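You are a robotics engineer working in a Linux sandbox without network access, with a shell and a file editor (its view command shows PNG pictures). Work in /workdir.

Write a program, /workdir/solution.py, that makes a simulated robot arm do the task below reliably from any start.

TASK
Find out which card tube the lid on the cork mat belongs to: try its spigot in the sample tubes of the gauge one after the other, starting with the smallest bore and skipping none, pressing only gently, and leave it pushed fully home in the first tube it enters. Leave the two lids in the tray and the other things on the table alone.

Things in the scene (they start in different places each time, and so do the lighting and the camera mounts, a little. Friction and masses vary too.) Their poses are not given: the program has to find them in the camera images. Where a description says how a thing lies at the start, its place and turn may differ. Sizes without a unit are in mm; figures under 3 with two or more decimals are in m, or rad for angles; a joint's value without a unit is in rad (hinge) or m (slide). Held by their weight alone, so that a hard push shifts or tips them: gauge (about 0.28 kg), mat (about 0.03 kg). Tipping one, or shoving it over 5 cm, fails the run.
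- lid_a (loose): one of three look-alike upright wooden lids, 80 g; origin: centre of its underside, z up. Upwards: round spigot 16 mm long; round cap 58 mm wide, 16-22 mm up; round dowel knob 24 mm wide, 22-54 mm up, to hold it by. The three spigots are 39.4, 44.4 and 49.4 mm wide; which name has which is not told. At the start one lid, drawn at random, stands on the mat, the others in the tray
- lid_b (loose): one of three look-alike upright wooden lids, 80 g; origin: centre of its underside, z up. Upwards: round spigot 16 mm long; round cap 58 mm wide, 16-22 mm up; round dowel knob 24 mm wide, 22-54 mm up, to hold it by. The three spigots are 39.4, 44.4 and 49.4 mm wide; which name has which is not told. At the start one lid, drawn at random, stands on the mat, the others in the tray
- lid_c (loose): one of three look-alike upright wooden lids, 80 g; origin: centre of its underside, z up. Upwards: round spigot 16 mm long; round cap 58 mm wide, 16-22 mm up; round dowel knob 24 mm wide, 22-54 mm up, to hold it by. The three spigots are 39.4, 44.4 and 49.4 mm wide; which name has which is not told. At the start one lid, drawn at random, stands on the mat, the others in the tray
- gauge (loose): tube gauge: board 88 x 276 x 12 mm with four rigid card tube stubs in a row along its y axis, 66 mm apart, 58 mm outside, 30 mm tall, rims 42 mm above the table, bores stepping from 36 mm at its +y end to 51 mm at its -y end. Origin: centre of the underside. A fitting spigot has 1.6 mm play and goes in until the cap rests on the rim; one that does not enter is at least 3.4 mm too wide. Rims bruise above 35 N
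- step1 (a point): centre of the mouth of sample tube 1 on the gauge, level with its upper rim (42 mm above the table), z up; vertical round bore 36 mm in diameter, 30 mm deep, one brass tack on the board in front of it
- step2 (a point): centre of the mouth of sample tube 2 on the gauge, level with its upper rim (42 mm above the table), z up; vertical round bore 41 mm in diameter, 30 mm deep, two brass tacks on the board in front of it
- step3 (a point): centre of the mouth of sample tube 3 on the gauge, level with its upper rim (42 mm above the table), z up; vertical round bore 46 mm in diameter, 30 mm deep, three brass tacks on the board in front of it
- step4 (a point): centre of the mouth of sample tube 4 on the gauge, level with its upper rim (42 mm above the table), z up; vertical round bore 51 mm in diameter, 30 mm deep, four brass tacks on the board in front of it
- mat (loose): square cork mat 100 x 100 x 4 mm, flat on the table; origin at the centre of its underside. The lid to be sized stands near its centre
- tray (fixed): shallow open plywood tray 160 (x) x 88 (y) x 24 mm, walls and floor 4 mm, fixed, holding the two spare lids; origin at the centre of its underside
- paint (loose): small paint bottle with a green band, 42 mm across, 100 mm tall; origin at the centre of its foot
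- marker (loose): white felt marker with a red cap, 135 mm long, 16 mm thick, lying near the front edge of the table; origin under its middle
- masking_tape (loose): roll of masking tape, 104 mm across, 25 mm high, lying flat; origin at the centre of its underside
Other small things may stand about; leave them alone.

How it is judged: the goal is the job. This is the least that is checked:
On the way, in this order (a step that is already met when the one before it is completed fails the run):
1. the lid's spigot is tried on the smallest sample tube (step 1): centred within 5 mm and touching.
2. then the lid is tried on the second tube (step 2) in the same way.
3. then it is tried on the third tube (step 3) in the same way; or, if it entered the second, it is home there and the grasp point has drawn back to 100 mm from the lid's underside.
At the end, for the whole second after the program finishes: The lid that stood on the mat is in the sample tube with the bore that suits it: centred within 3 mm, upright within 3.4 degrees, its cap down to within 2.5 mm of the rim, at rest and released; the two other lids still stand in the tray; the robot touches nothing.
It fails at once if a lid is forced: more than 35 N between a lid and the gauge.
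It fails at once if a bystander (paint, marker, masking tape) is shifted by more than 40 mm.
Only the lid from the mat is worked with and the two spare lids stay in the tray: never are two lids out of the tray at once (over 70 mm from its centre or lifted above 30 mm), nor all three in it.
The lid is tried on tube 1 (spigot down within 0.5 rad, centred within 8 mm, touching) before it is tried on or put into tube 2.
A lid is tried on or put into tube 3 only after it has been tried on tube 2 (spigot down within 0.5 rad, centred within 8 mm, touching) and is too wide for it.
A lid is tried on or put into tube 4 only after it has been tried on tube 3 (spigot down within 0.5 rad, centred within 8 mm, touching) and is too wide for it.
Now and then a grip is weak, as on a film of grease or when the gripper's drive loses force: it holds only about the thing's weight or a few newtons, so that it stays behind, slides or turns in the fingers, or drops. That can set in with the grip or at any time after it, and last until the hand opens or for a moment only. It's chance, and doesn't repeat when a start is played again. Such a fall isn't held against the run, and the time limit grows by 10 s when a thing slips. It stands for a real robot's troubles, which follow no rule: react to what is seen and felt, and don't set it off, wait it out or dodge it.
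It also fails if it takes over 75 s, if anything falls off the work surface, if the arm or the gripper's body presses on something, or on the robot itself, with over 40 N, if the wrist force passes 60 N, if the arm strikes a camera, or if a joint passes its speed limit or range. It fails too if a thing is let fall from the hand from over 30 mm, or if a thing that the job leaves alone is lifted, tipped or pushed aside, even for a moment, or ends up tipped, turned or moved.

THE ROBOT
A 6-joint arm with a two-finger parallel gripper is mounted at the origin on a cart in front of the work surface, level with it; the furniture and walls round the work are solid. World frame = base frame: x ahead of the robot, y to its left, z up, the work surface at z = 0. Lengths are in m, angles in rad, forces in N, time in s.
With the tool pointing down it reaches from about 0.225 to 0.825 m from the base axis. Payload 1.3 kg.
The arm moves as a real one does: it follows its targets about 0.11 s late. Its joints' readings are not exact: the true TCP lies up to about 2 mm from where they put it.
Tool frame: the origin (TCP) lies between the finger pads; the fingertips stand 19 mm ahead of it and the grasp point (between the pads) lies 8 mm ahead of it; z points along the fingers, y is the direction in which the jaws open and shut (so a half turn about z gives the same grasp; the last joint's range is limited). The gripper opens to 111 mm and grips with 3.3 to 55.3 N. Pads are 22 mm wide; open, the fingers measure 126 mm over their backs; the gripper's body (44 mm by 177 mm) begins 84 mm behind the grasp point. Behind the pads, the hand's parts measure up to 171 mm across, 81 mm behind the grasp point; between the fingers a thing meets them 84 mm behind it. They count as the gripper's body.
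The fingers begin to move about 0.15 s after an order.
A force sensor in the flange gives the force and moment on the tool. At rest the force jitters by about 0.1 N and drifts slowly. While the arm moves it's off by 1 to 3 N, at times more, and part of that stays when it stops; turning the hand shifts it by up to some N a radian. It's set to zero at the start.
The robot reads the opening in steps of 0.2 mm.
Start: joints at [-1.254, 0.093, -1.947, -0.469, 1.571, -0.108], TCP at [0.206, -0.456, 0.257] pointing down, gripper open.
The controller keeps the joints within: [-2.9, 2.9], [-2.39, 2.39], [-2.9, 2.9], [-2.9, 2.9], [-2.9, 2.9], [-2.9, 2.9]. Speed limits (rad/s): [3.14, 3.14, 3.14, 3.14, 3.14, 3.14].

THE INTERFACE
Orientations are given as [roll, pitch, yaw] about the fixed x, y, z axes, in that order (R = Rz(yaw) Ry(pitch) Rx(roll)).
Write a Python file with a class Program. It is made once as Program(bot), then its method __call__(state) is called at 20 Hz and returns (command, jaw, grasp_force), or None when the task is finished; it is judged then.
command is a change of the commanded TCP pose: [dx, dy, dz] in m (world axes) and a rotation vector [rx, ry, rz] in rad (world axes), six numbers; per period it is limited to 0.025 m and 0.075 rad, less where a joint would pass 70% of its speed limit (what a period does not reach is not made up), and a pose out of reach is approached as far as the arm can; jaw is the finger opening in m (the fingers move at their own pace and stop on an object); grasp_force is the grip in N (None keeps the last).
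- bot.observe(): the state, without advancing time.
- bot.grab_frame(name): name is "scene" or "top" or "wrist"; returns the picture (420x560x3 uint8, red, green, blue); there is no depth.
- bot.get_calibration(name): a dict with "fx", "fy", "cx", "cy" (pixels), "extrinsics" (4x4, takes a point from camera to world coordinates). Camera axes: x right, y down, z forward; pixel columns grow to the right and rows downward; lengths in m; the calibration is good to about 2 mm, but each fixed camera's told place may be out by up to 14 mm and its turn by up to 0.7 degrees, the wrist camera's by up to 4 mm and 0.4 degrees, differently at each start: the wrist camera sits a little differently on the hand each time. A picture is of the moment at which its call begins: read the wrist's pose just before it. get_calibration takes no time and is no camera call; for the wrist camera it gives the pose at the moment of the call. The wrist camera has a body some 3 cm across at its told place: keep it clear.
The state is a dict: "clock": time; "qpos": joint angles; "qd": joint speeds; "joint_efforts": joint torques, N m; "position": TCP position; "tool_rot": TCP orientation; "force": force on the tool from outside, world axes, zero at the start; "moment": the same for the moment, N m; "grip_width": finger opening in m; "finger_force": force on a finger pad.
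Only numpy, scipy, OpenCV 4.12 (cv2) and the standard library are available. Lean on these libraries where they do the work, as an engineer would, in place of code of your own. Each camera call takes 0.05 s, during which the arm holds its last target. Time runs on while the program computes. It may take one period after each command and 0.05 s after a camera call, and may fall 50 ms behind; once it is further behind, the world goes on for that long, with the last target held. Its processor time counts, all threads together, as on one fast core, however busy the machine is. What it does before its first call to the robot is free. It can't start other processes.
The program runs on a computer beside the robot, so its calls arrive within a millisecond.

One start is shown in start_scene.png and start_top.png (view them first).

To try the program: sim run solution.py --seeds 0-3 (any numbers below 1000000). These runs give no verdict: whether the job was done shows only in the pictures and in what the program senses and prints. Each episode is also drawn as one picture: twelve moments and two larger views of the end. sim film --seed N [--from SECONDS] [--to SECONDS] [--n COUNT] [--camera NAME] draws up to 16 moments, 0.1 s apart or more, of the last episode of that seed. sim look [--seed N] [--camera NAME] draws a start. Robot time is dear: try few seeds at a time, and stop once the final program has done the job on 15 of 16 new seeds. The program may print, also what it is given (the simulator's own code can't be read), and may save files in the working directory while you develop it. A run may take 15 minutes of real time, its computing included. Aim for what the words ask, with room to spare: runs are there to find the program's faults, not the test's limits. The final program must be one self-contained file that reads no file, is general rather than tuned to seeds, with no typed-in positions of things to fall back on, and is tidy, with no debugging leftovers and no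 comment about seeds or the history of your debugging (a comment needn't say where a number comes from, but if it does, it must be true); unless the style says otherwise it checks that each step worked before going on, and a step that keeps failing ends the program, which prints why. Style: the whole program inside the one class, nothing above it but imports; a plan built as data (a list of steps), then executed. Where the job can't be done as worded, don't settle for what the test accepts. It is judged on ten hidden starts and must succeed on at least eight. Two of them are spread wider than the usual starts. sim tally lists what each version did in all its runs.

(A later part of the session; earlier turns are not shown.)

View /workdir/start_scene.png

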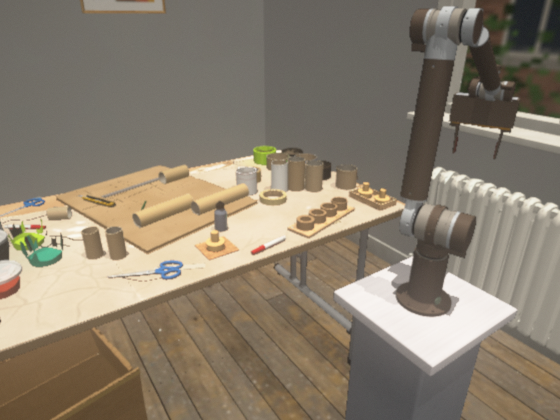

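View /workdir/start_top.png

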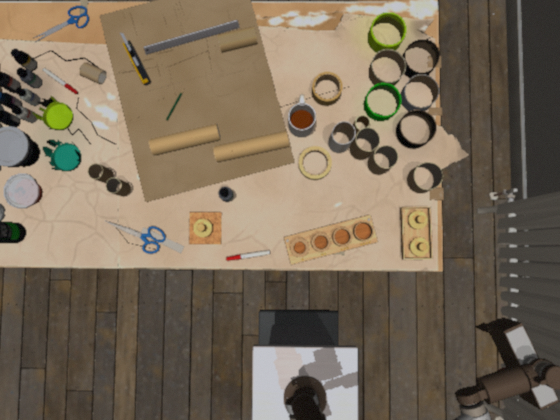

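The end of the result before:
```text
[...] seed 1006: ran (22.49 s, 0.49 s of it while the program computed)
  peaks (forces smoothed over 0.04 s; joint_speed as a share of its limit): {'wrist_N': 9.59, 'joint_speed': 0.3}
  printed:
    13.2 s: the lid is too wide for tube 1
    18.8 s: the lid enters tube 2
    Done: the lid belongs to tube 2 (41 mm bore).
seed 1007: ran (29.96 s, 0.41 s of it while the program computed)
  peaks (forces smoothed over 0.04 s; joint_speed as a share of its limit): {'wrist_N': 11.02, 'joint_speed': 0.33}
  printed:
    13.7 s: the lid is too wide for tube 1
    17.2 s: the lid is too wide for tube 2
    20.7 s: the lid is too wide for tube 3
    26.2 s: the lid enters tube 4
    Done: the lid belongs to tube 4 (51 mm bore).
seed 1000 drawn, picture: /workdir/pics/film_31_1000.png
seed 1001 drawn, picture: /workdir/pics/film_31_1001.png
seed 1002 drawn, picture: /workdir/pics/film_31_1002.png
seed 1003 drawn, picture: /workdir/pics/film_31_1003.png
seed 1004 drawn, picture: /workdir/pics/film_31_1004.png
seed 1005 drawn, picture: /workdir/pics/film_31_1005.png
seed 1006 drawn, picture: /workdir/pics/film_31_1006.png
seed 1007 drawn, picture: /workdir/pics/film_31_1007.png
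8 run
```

```bash
cd /workdir; sim run solution.py --seeds 1008-1015 | grep -v drawn; python3 -c "
import cv2,glob,numpy as np
o=[]
for s in range(1000,1016):
    im=cv2.imread(glob.glob(f'pics/film_*_{s}.png')[0]); a=np.hstack([im[780:1000,0:600],im[810:1030,720:1080]]); cv2.putText(a,str(s),(5,20),0,.7,(255,0,0),2); o.append(a)
cv2.imwrite('m.png',np.vstack([np.hstack(o[i:i+2]) for i in range(0,16,2)]))"
```

View /workdir/m.png

```text
seed 1008: ran (22.18 s, 0.68 s of it while the program computed)
  peaks (forces smoothed over 0.04 s; joint_speed as a share of its limit): {'wrist_N': 10.89, 'joint_speed': 0.34}
  printed:
    12.9 s: the lid is too wide for tube 1
    18.4 s: the lid enters tube 2
    Done: the lid belongs to tube 2 (41 mm bore).
seed 1009: ran (27.39 s, 0.59 s of it while the program computed)
  peaks (forces smoothed over 0.04 s; joint_speed as a share of its limit): {'wrist_N': 10.38, 'joint_speed': 0.27}
  printed:
    14.5 s: the lid is too wide for tube 1
    18.1 s: the lid is too wide for tube 2
    23.7 s: the lid enters tube 3
    Done: the lid belongs to tube 3 (46 mm bore).
seed 1010: ran (28.5 s, 0.55 s of it while the program computed)
  peaks (forces smoothed over 0.04 s; joint_speed as a share of its limit): {'wrist_N': 10.01, 'joint_speed': 0.29}
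  printed:
    12.3 s: the lid is too wide for tube 1
    15.8 s: the lid is too wide for tube 2
    19.4 s: the lid is too wide for tube 3
    24.9 s: the lid enters tube 4
    Done: the lid belongs to tube 4 (51 mm bore).
seed 1011: ran (34.08 s, 0.58 s of it while the program computed)
  peaks (forces smoothed over 0.04 s; joint_speed as a share of its limit): {'wrist_N': 10.43, 'joint_speed': 0.3}
  printed:
    14.1 s: the lid is too wide for tube 1
    21.2 s: the lid is too wide for tube 2
    24.8 s: the lid is too wide for tube 3
    30.4 s: the lid enters tube 4
    Done: the lid belongs to tube 4 (51 mm bore).
seed 1012: ran (25.98 s, 0.58 s of it while the program computed)
  peaks (forces smoothed over 0.04 s; joint_speed as a share of its limit): {'wrist_N': 9.38, 'joint_speed': 0.3}
  printed:
    13.3 s: the lid is too wide for tube 1
    16.8 s: the lid is too wide for tube 2
    22.3 s: the lid enters tube 3
    Done: the lid belongs to tube 3 (46 mm bore).
seed 1013: ran (22.44 s, 0.64 s of it while the program computed)
  peaks (forces smoothed over 0.04 s; joint_speed as a share of its limit): {'wrist_N': 10.25, 'joint_speed': 0.32}
  printed:
    13.1 s: the lid is too wide for tube 1
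    18.7 s: the lid enters tube 2
    Done: the lid belongs to tube 2 (41 mm bore).
seed 1014: ran (23.2 s, 0.5 s of it while the program computed)
  peaks (forces smoothed over 0.04 s; joint_speed as a share of its limit): {'wrist_N': 10.53, 'joint_speed': 0.28}
  printed:
    14.1 s: the lid is too wide for tube 1
    19.6 s: the lid enters tube 2
    Done: the lid belongs to tube 2 (41 mm bore).
seed 1015: ran (33.52 s, 0.92 s of it while the program computed)
  peaks (forces smoothed over 0.04 s; joint_speed as a share of its limit): {'wrist_N': 8.9, 'joint_speed': 0.3}
  printed:
    10.4 s: 'try tube 1' failed: the lid has moved in the fingers
    20.8 s: the lid is too wide for tube 1
    24.4 s: the lid is too wide for tube 2
    29.9 s: the lid enters tube 3
    Done: the lid belongs to tube 3 (46 mm bore).
8 run
```

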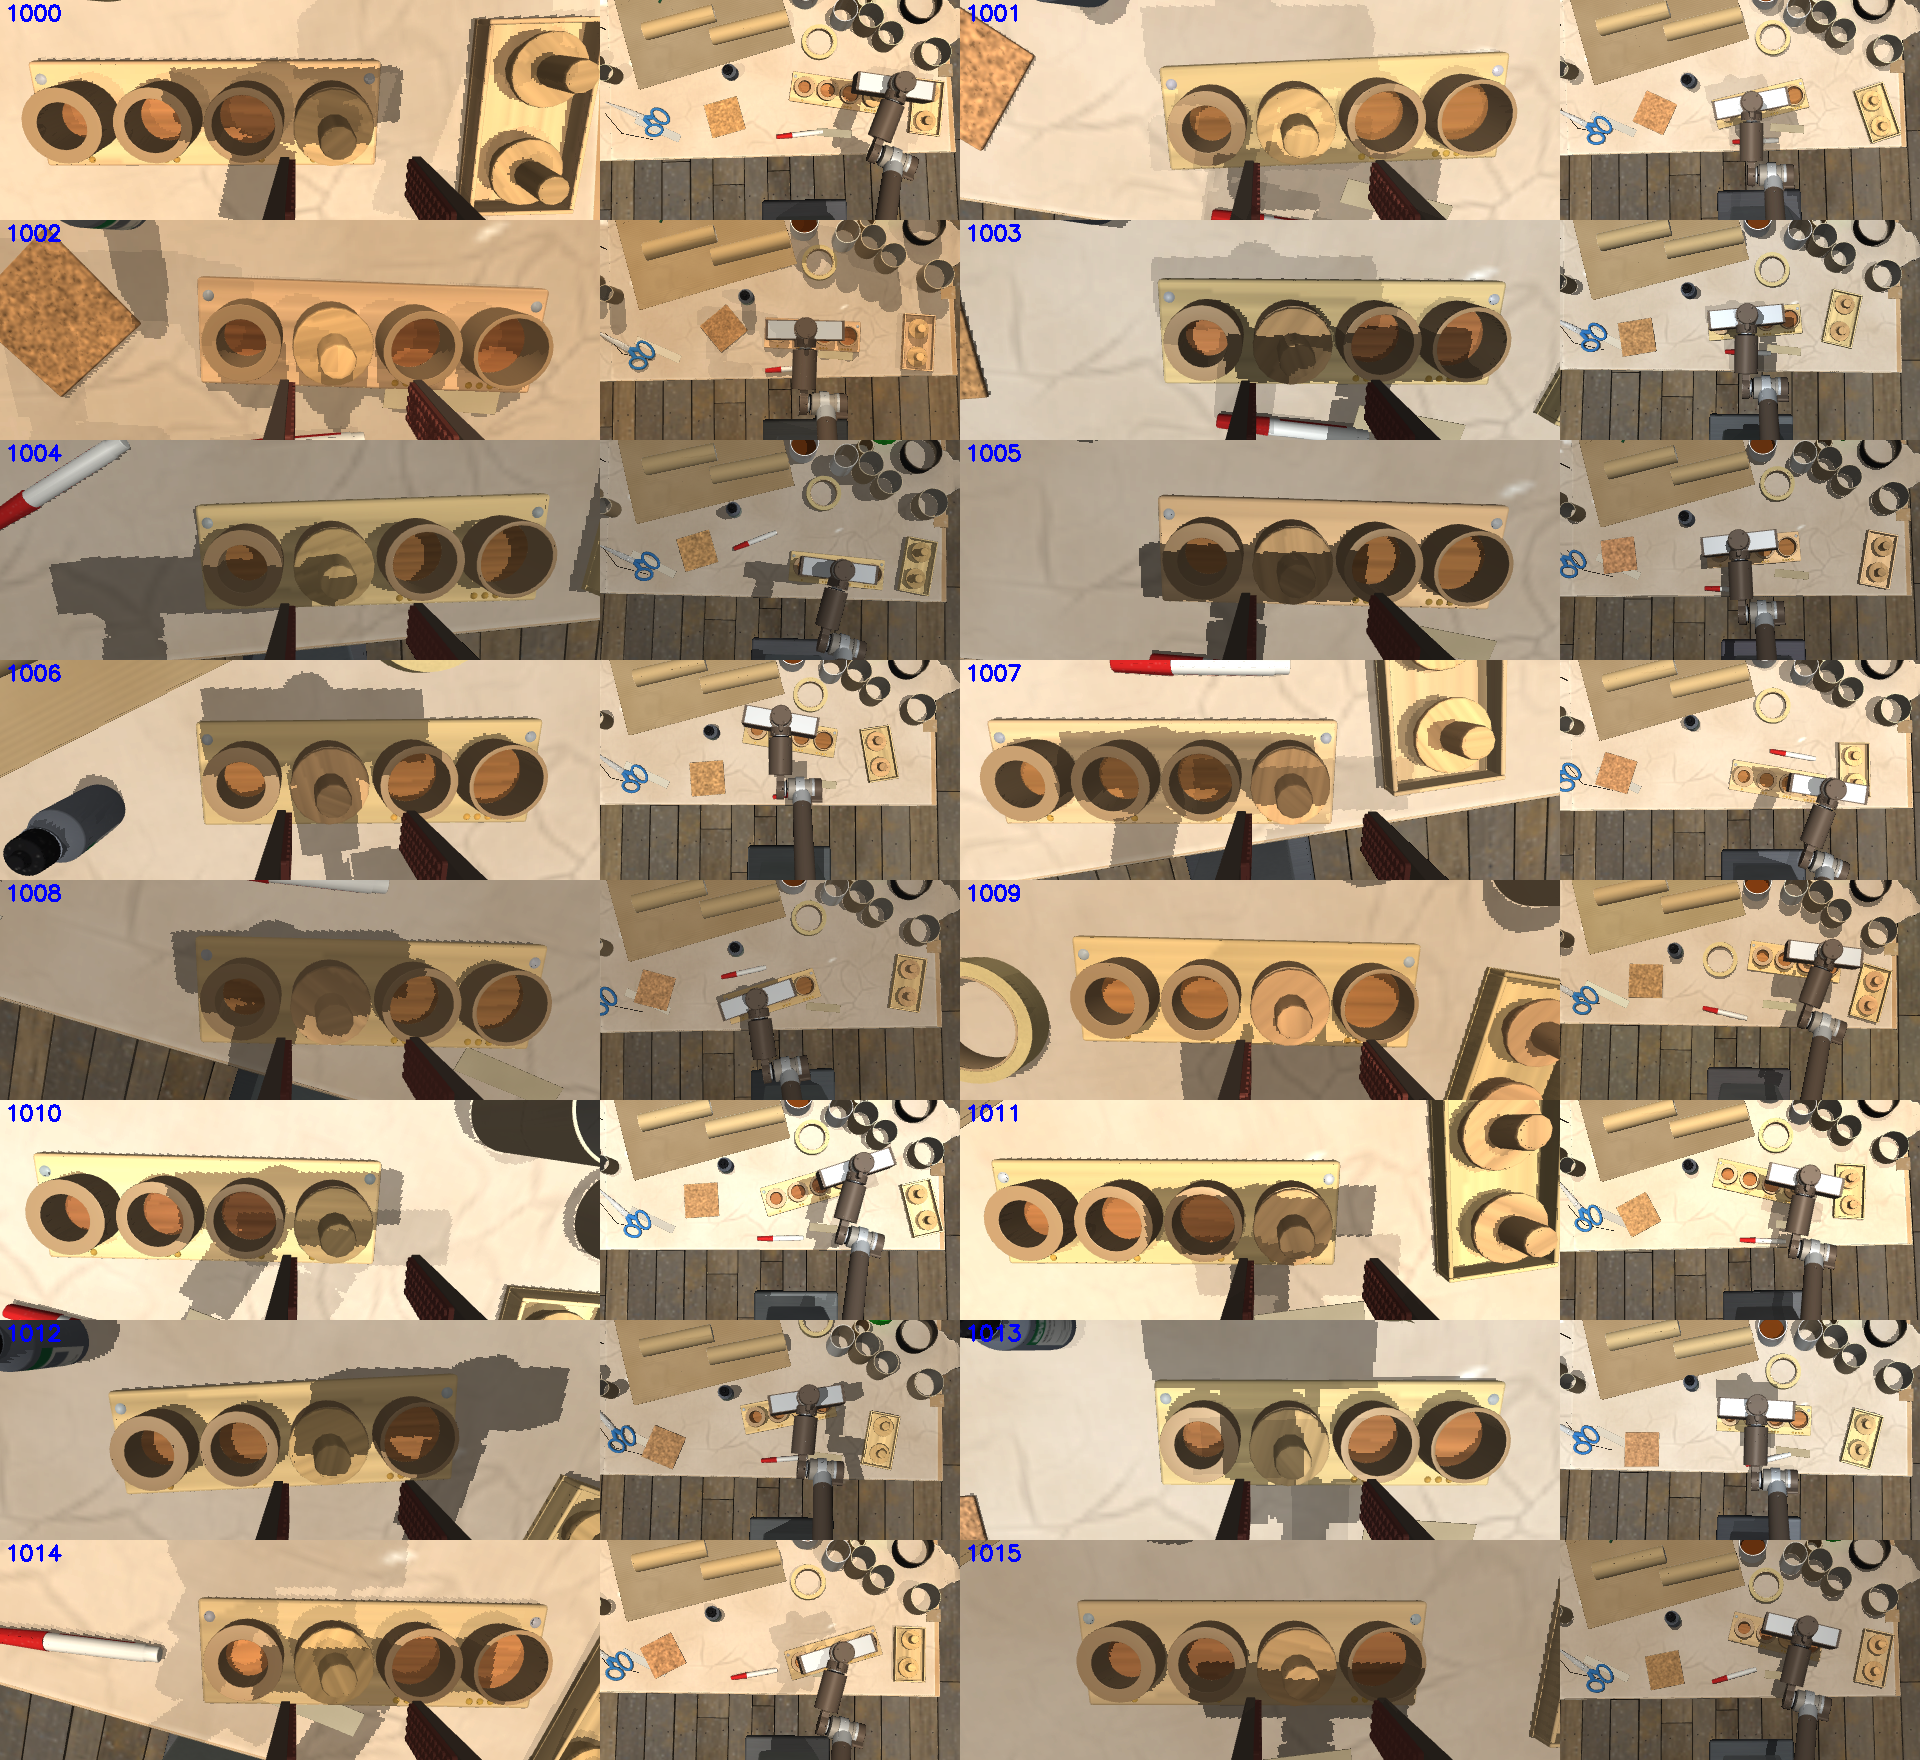

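```bash
cd /workdir; sim tally | tail -32; mkdir -p dev && mv p?.py t?.py an0.py off.py ed.py dev.py cap.* inj* harness.txt m.png m2.png d dev/; rm -rf __pycache__; ls; grep -nE "open\(|pickle|seed" solution.py
```

```text
versions 1-6: 10 runs
version 7, cap.py: 3 runs, on seeds 19-21; peak wrist force 13 N, highest fall 0 mm, largest shift of a thing to be left alone 16 mm
version 8, inj40.py: 1 runs, on seeds 40; peak wrist force 10 N, highest fall 0 mm, largest shift of a thing to be left alone 0 mm
version 9, inj41.py: 1 runs, on seeds 41; peak wrist force 10 N, highest fall 4 mm, largest shift of a thing to be left alone 0 mm
version 10, inj42.py: 1 runs, on seeds 42; peak wrist force 11 N, highest fall 4 mm, largest shift of a thing to be left alone 0 mm
version 11, inj43.py: 1 runs, on seeds 43; peak wrist force 11 N, highest fall 36 mm, largest shift of a thing to be left alone 0 mm
version 12, inj40.py: 1 runs, on seeds 40; peak wrist force 7 N, highest fall 6 mm, largest shift of a thing to be left alone 0 mm
version 13, inj23.py: 1 runs, on seeds 23; peak wrist force 8 N, highest fall 7 mm, largest shift of a thing to be left alone 0 mm
version 14, inj43.py: 1 runs, on seeds 43; peak wrist force 20 N, highest fall 9 mm, largest shift of a thing to be left alone 0 mm
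version 15, inj43.py: 1 runs, on seeds 43; peak wrist force 11 N, highest fall 36 mm, largest shift of a thing to be left alone 0 mm
version 16, inj40.py: 1 runs, on seeds 40; peak wrist force 11 N, highest fall 4 mm, largest shift of a thing to be left alone 0 mm
version 17, inj44.py: 1 runs, on seeds 44; peak wrist force 11 N, highest fall 13 mm, largest shift of a thing to be left alone 0 mm
version 18, solution.py as it stands: 16 runs, on seeds 1000-1015; peak wrist force 12 N, highest fall 0 mm, largest shift of a thing to be left alone 0 mm
dev
pics
solution.py
start_scene.png
start_top.png
```

```bash
cd /workdir; sim film --seed 20 --from 8.8 --to 10.4 --n 8 --camera wrist | tee /tmp/o; cp $(awk '{print $NF}' /tmp/o) dev/old.png; sim run solution.py --seeds 20; sim tally | tail -1
```

View /workdir/dev/old.png

```text
picture: /workdir/pics/part_1_20.png
seed 20: ran (26.64 s, 0.49 s of it while the program computed)
  peaks (forces smoothed over 0.04 s; joint_speed as a share of its limit): {'wrist_N': 10.37, 'joint_speed': 0.29}
  printed:
    13.7 s: the lid is too wide for tube 1
    17.3 s: the lid is too wide for tube 2
    22.8 s: the lid enters tube 3
    Done: the lid belongs to tube 3 (46 mm bore).
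seed 20 drawn, picture: /workdir/pics/film_40_20.png
1 run
version 18, solution.py as it stands: 17 runs, on seeds 20,1000-1015; peak wrist force 12 N, highest fall 0 mm, largest shift of a thing to be left alone 0 mm
```

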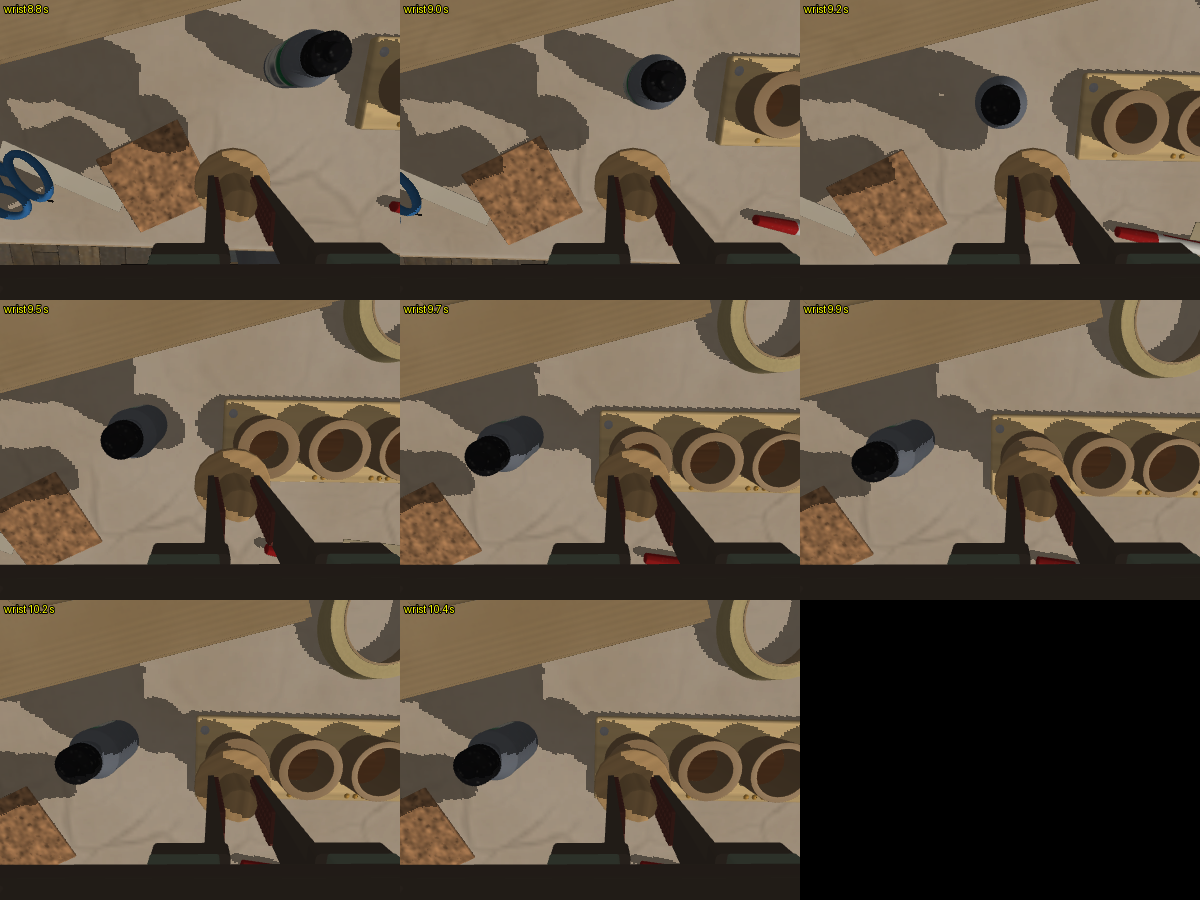

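```bash
cd /workdir; for s in 19 21; do sim film --seed $s --from 0 --to 63 --n 3 --camera top; sim film --seed $s --from 8.6 --to 10.4 --n 6 --camera wrist; done | awk '{print $NF}' > /tmp/o; python3 -c "
import cv2,numpy as np
I=[cv2.imread(f.strip()) for f in open('/tmp/o')]; print([i.shape for i in I]); w=max(i.shape[1] for i in I)
I=[np.pad(i,((0,0),(0,w-i.shape[1]),(0,0))) for i in I]; cv2.imwrite('dev/old.png',np.hstack([np.vstack(I[:2]),np.vstack(I[2:])]))"
```

View /workdir/dev/old.png

```text
[(900, 1200, 3), (600, 1200, 3), (900, 1200, 3), (600, 1200, 3)]
```

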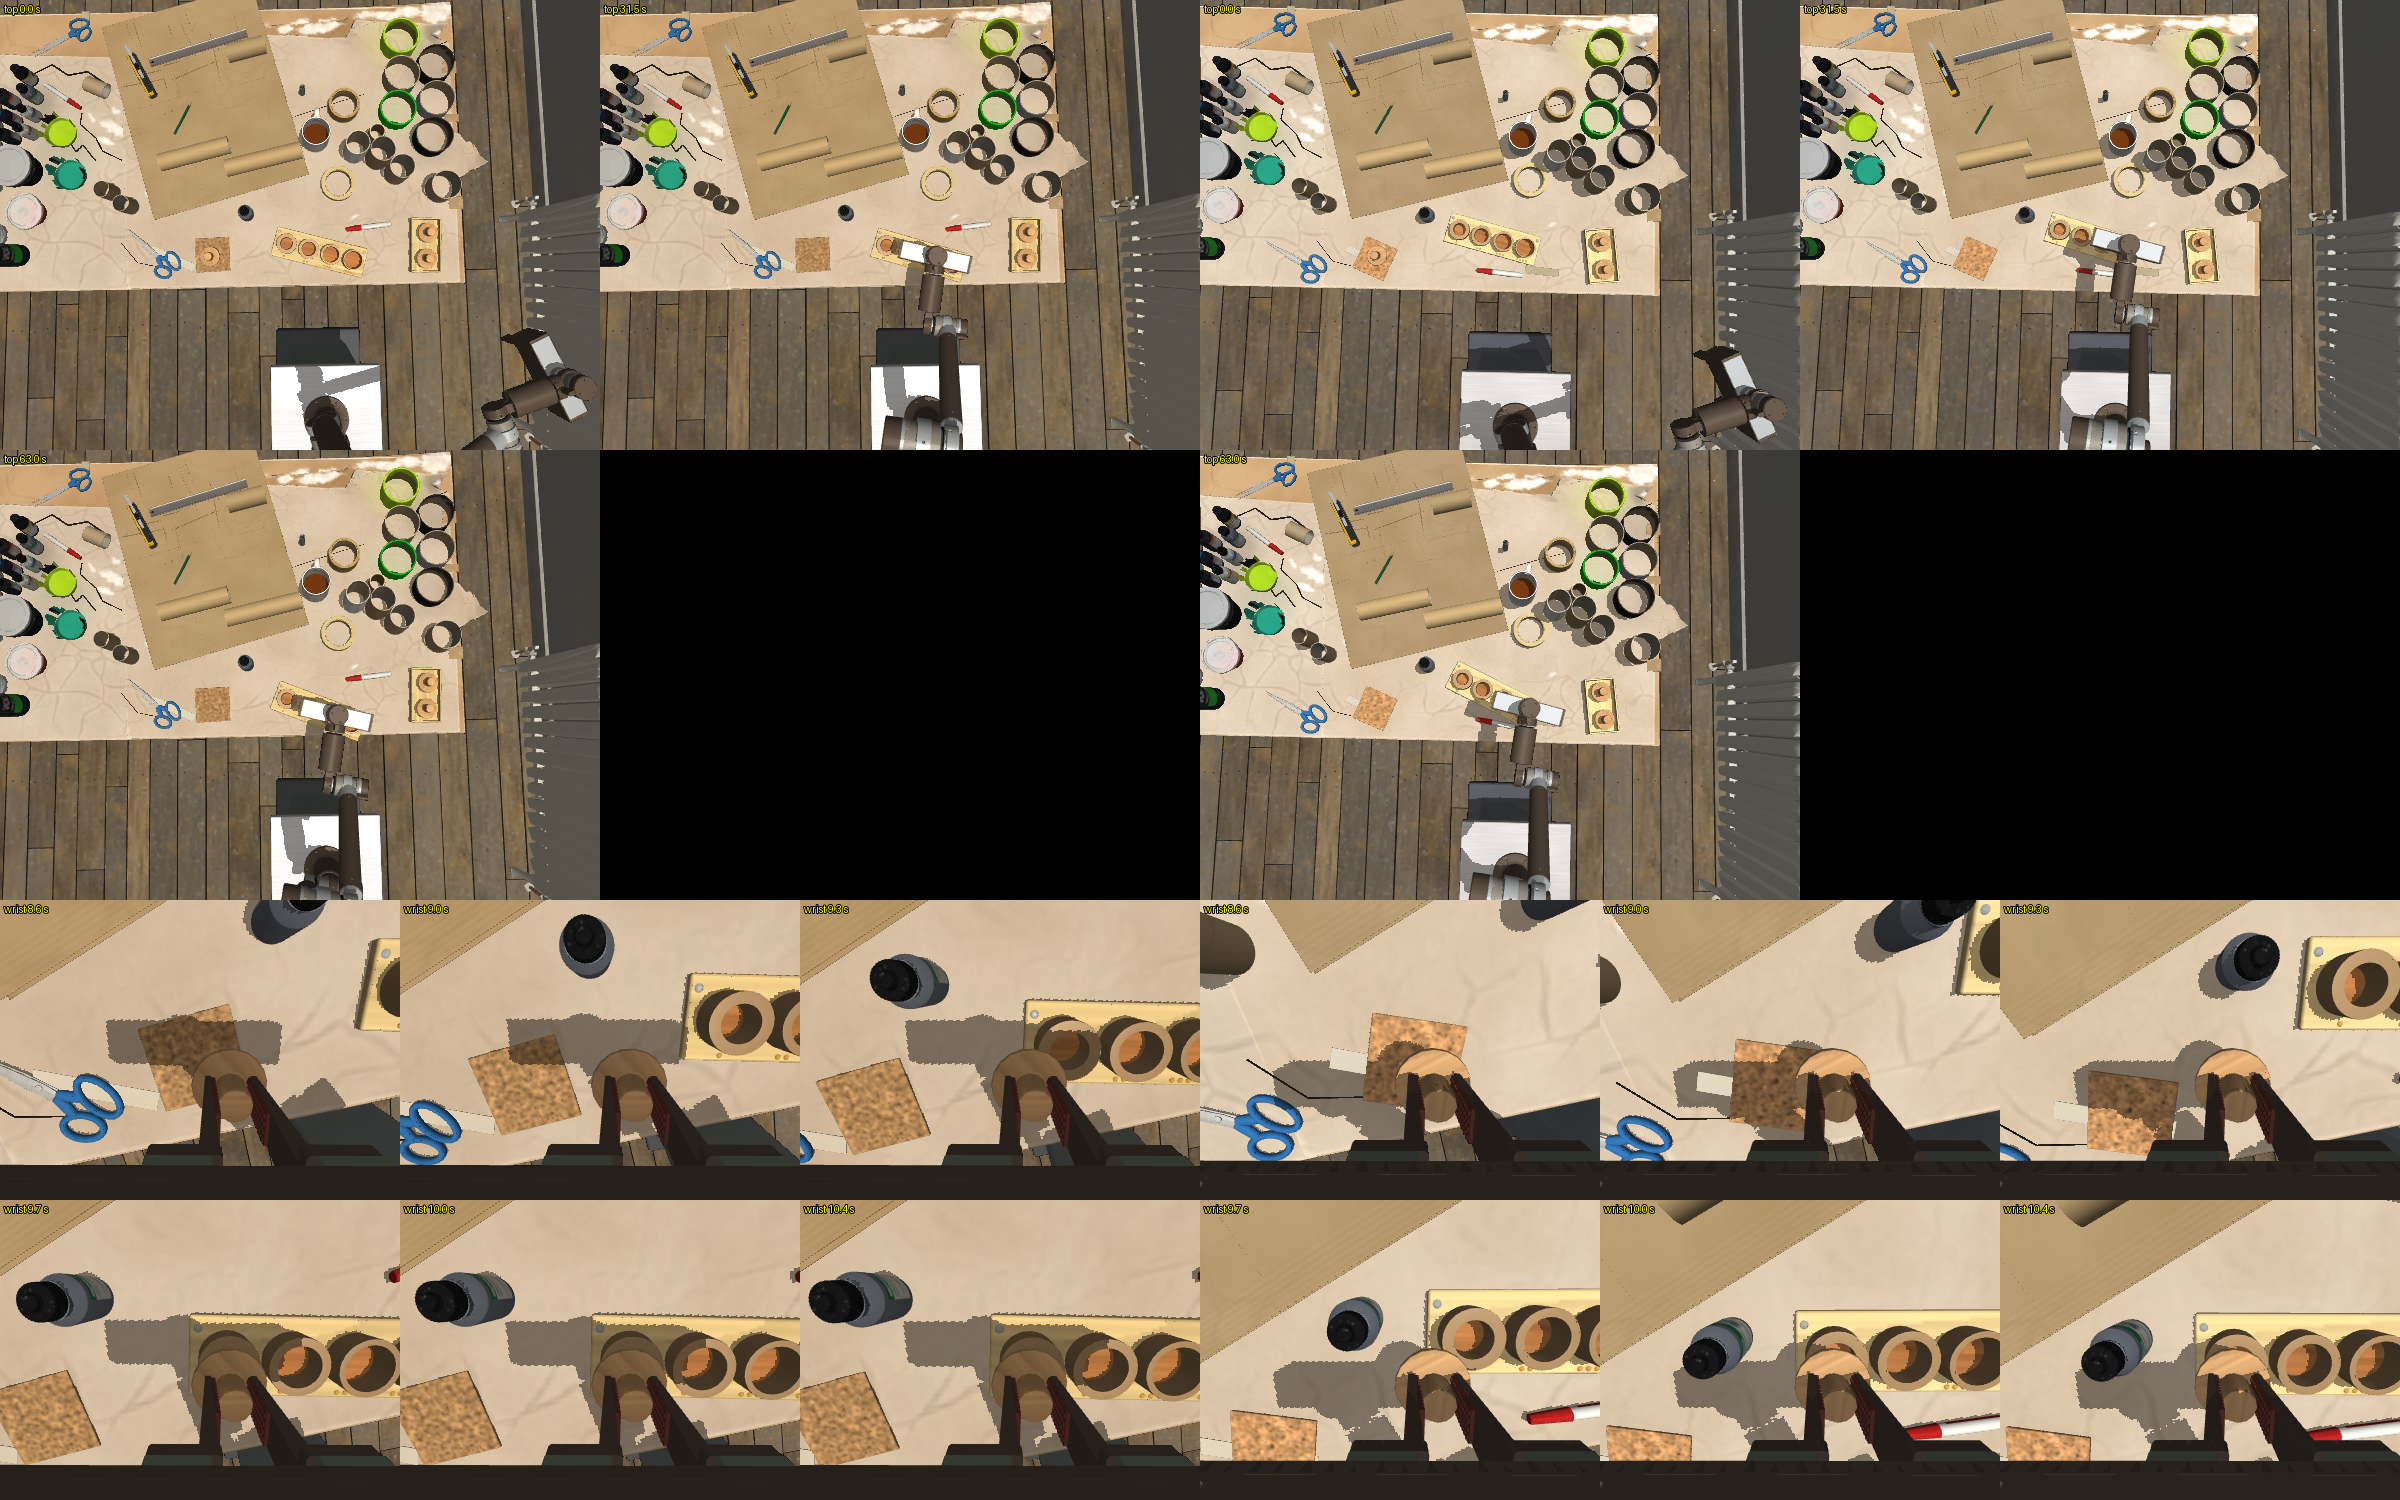

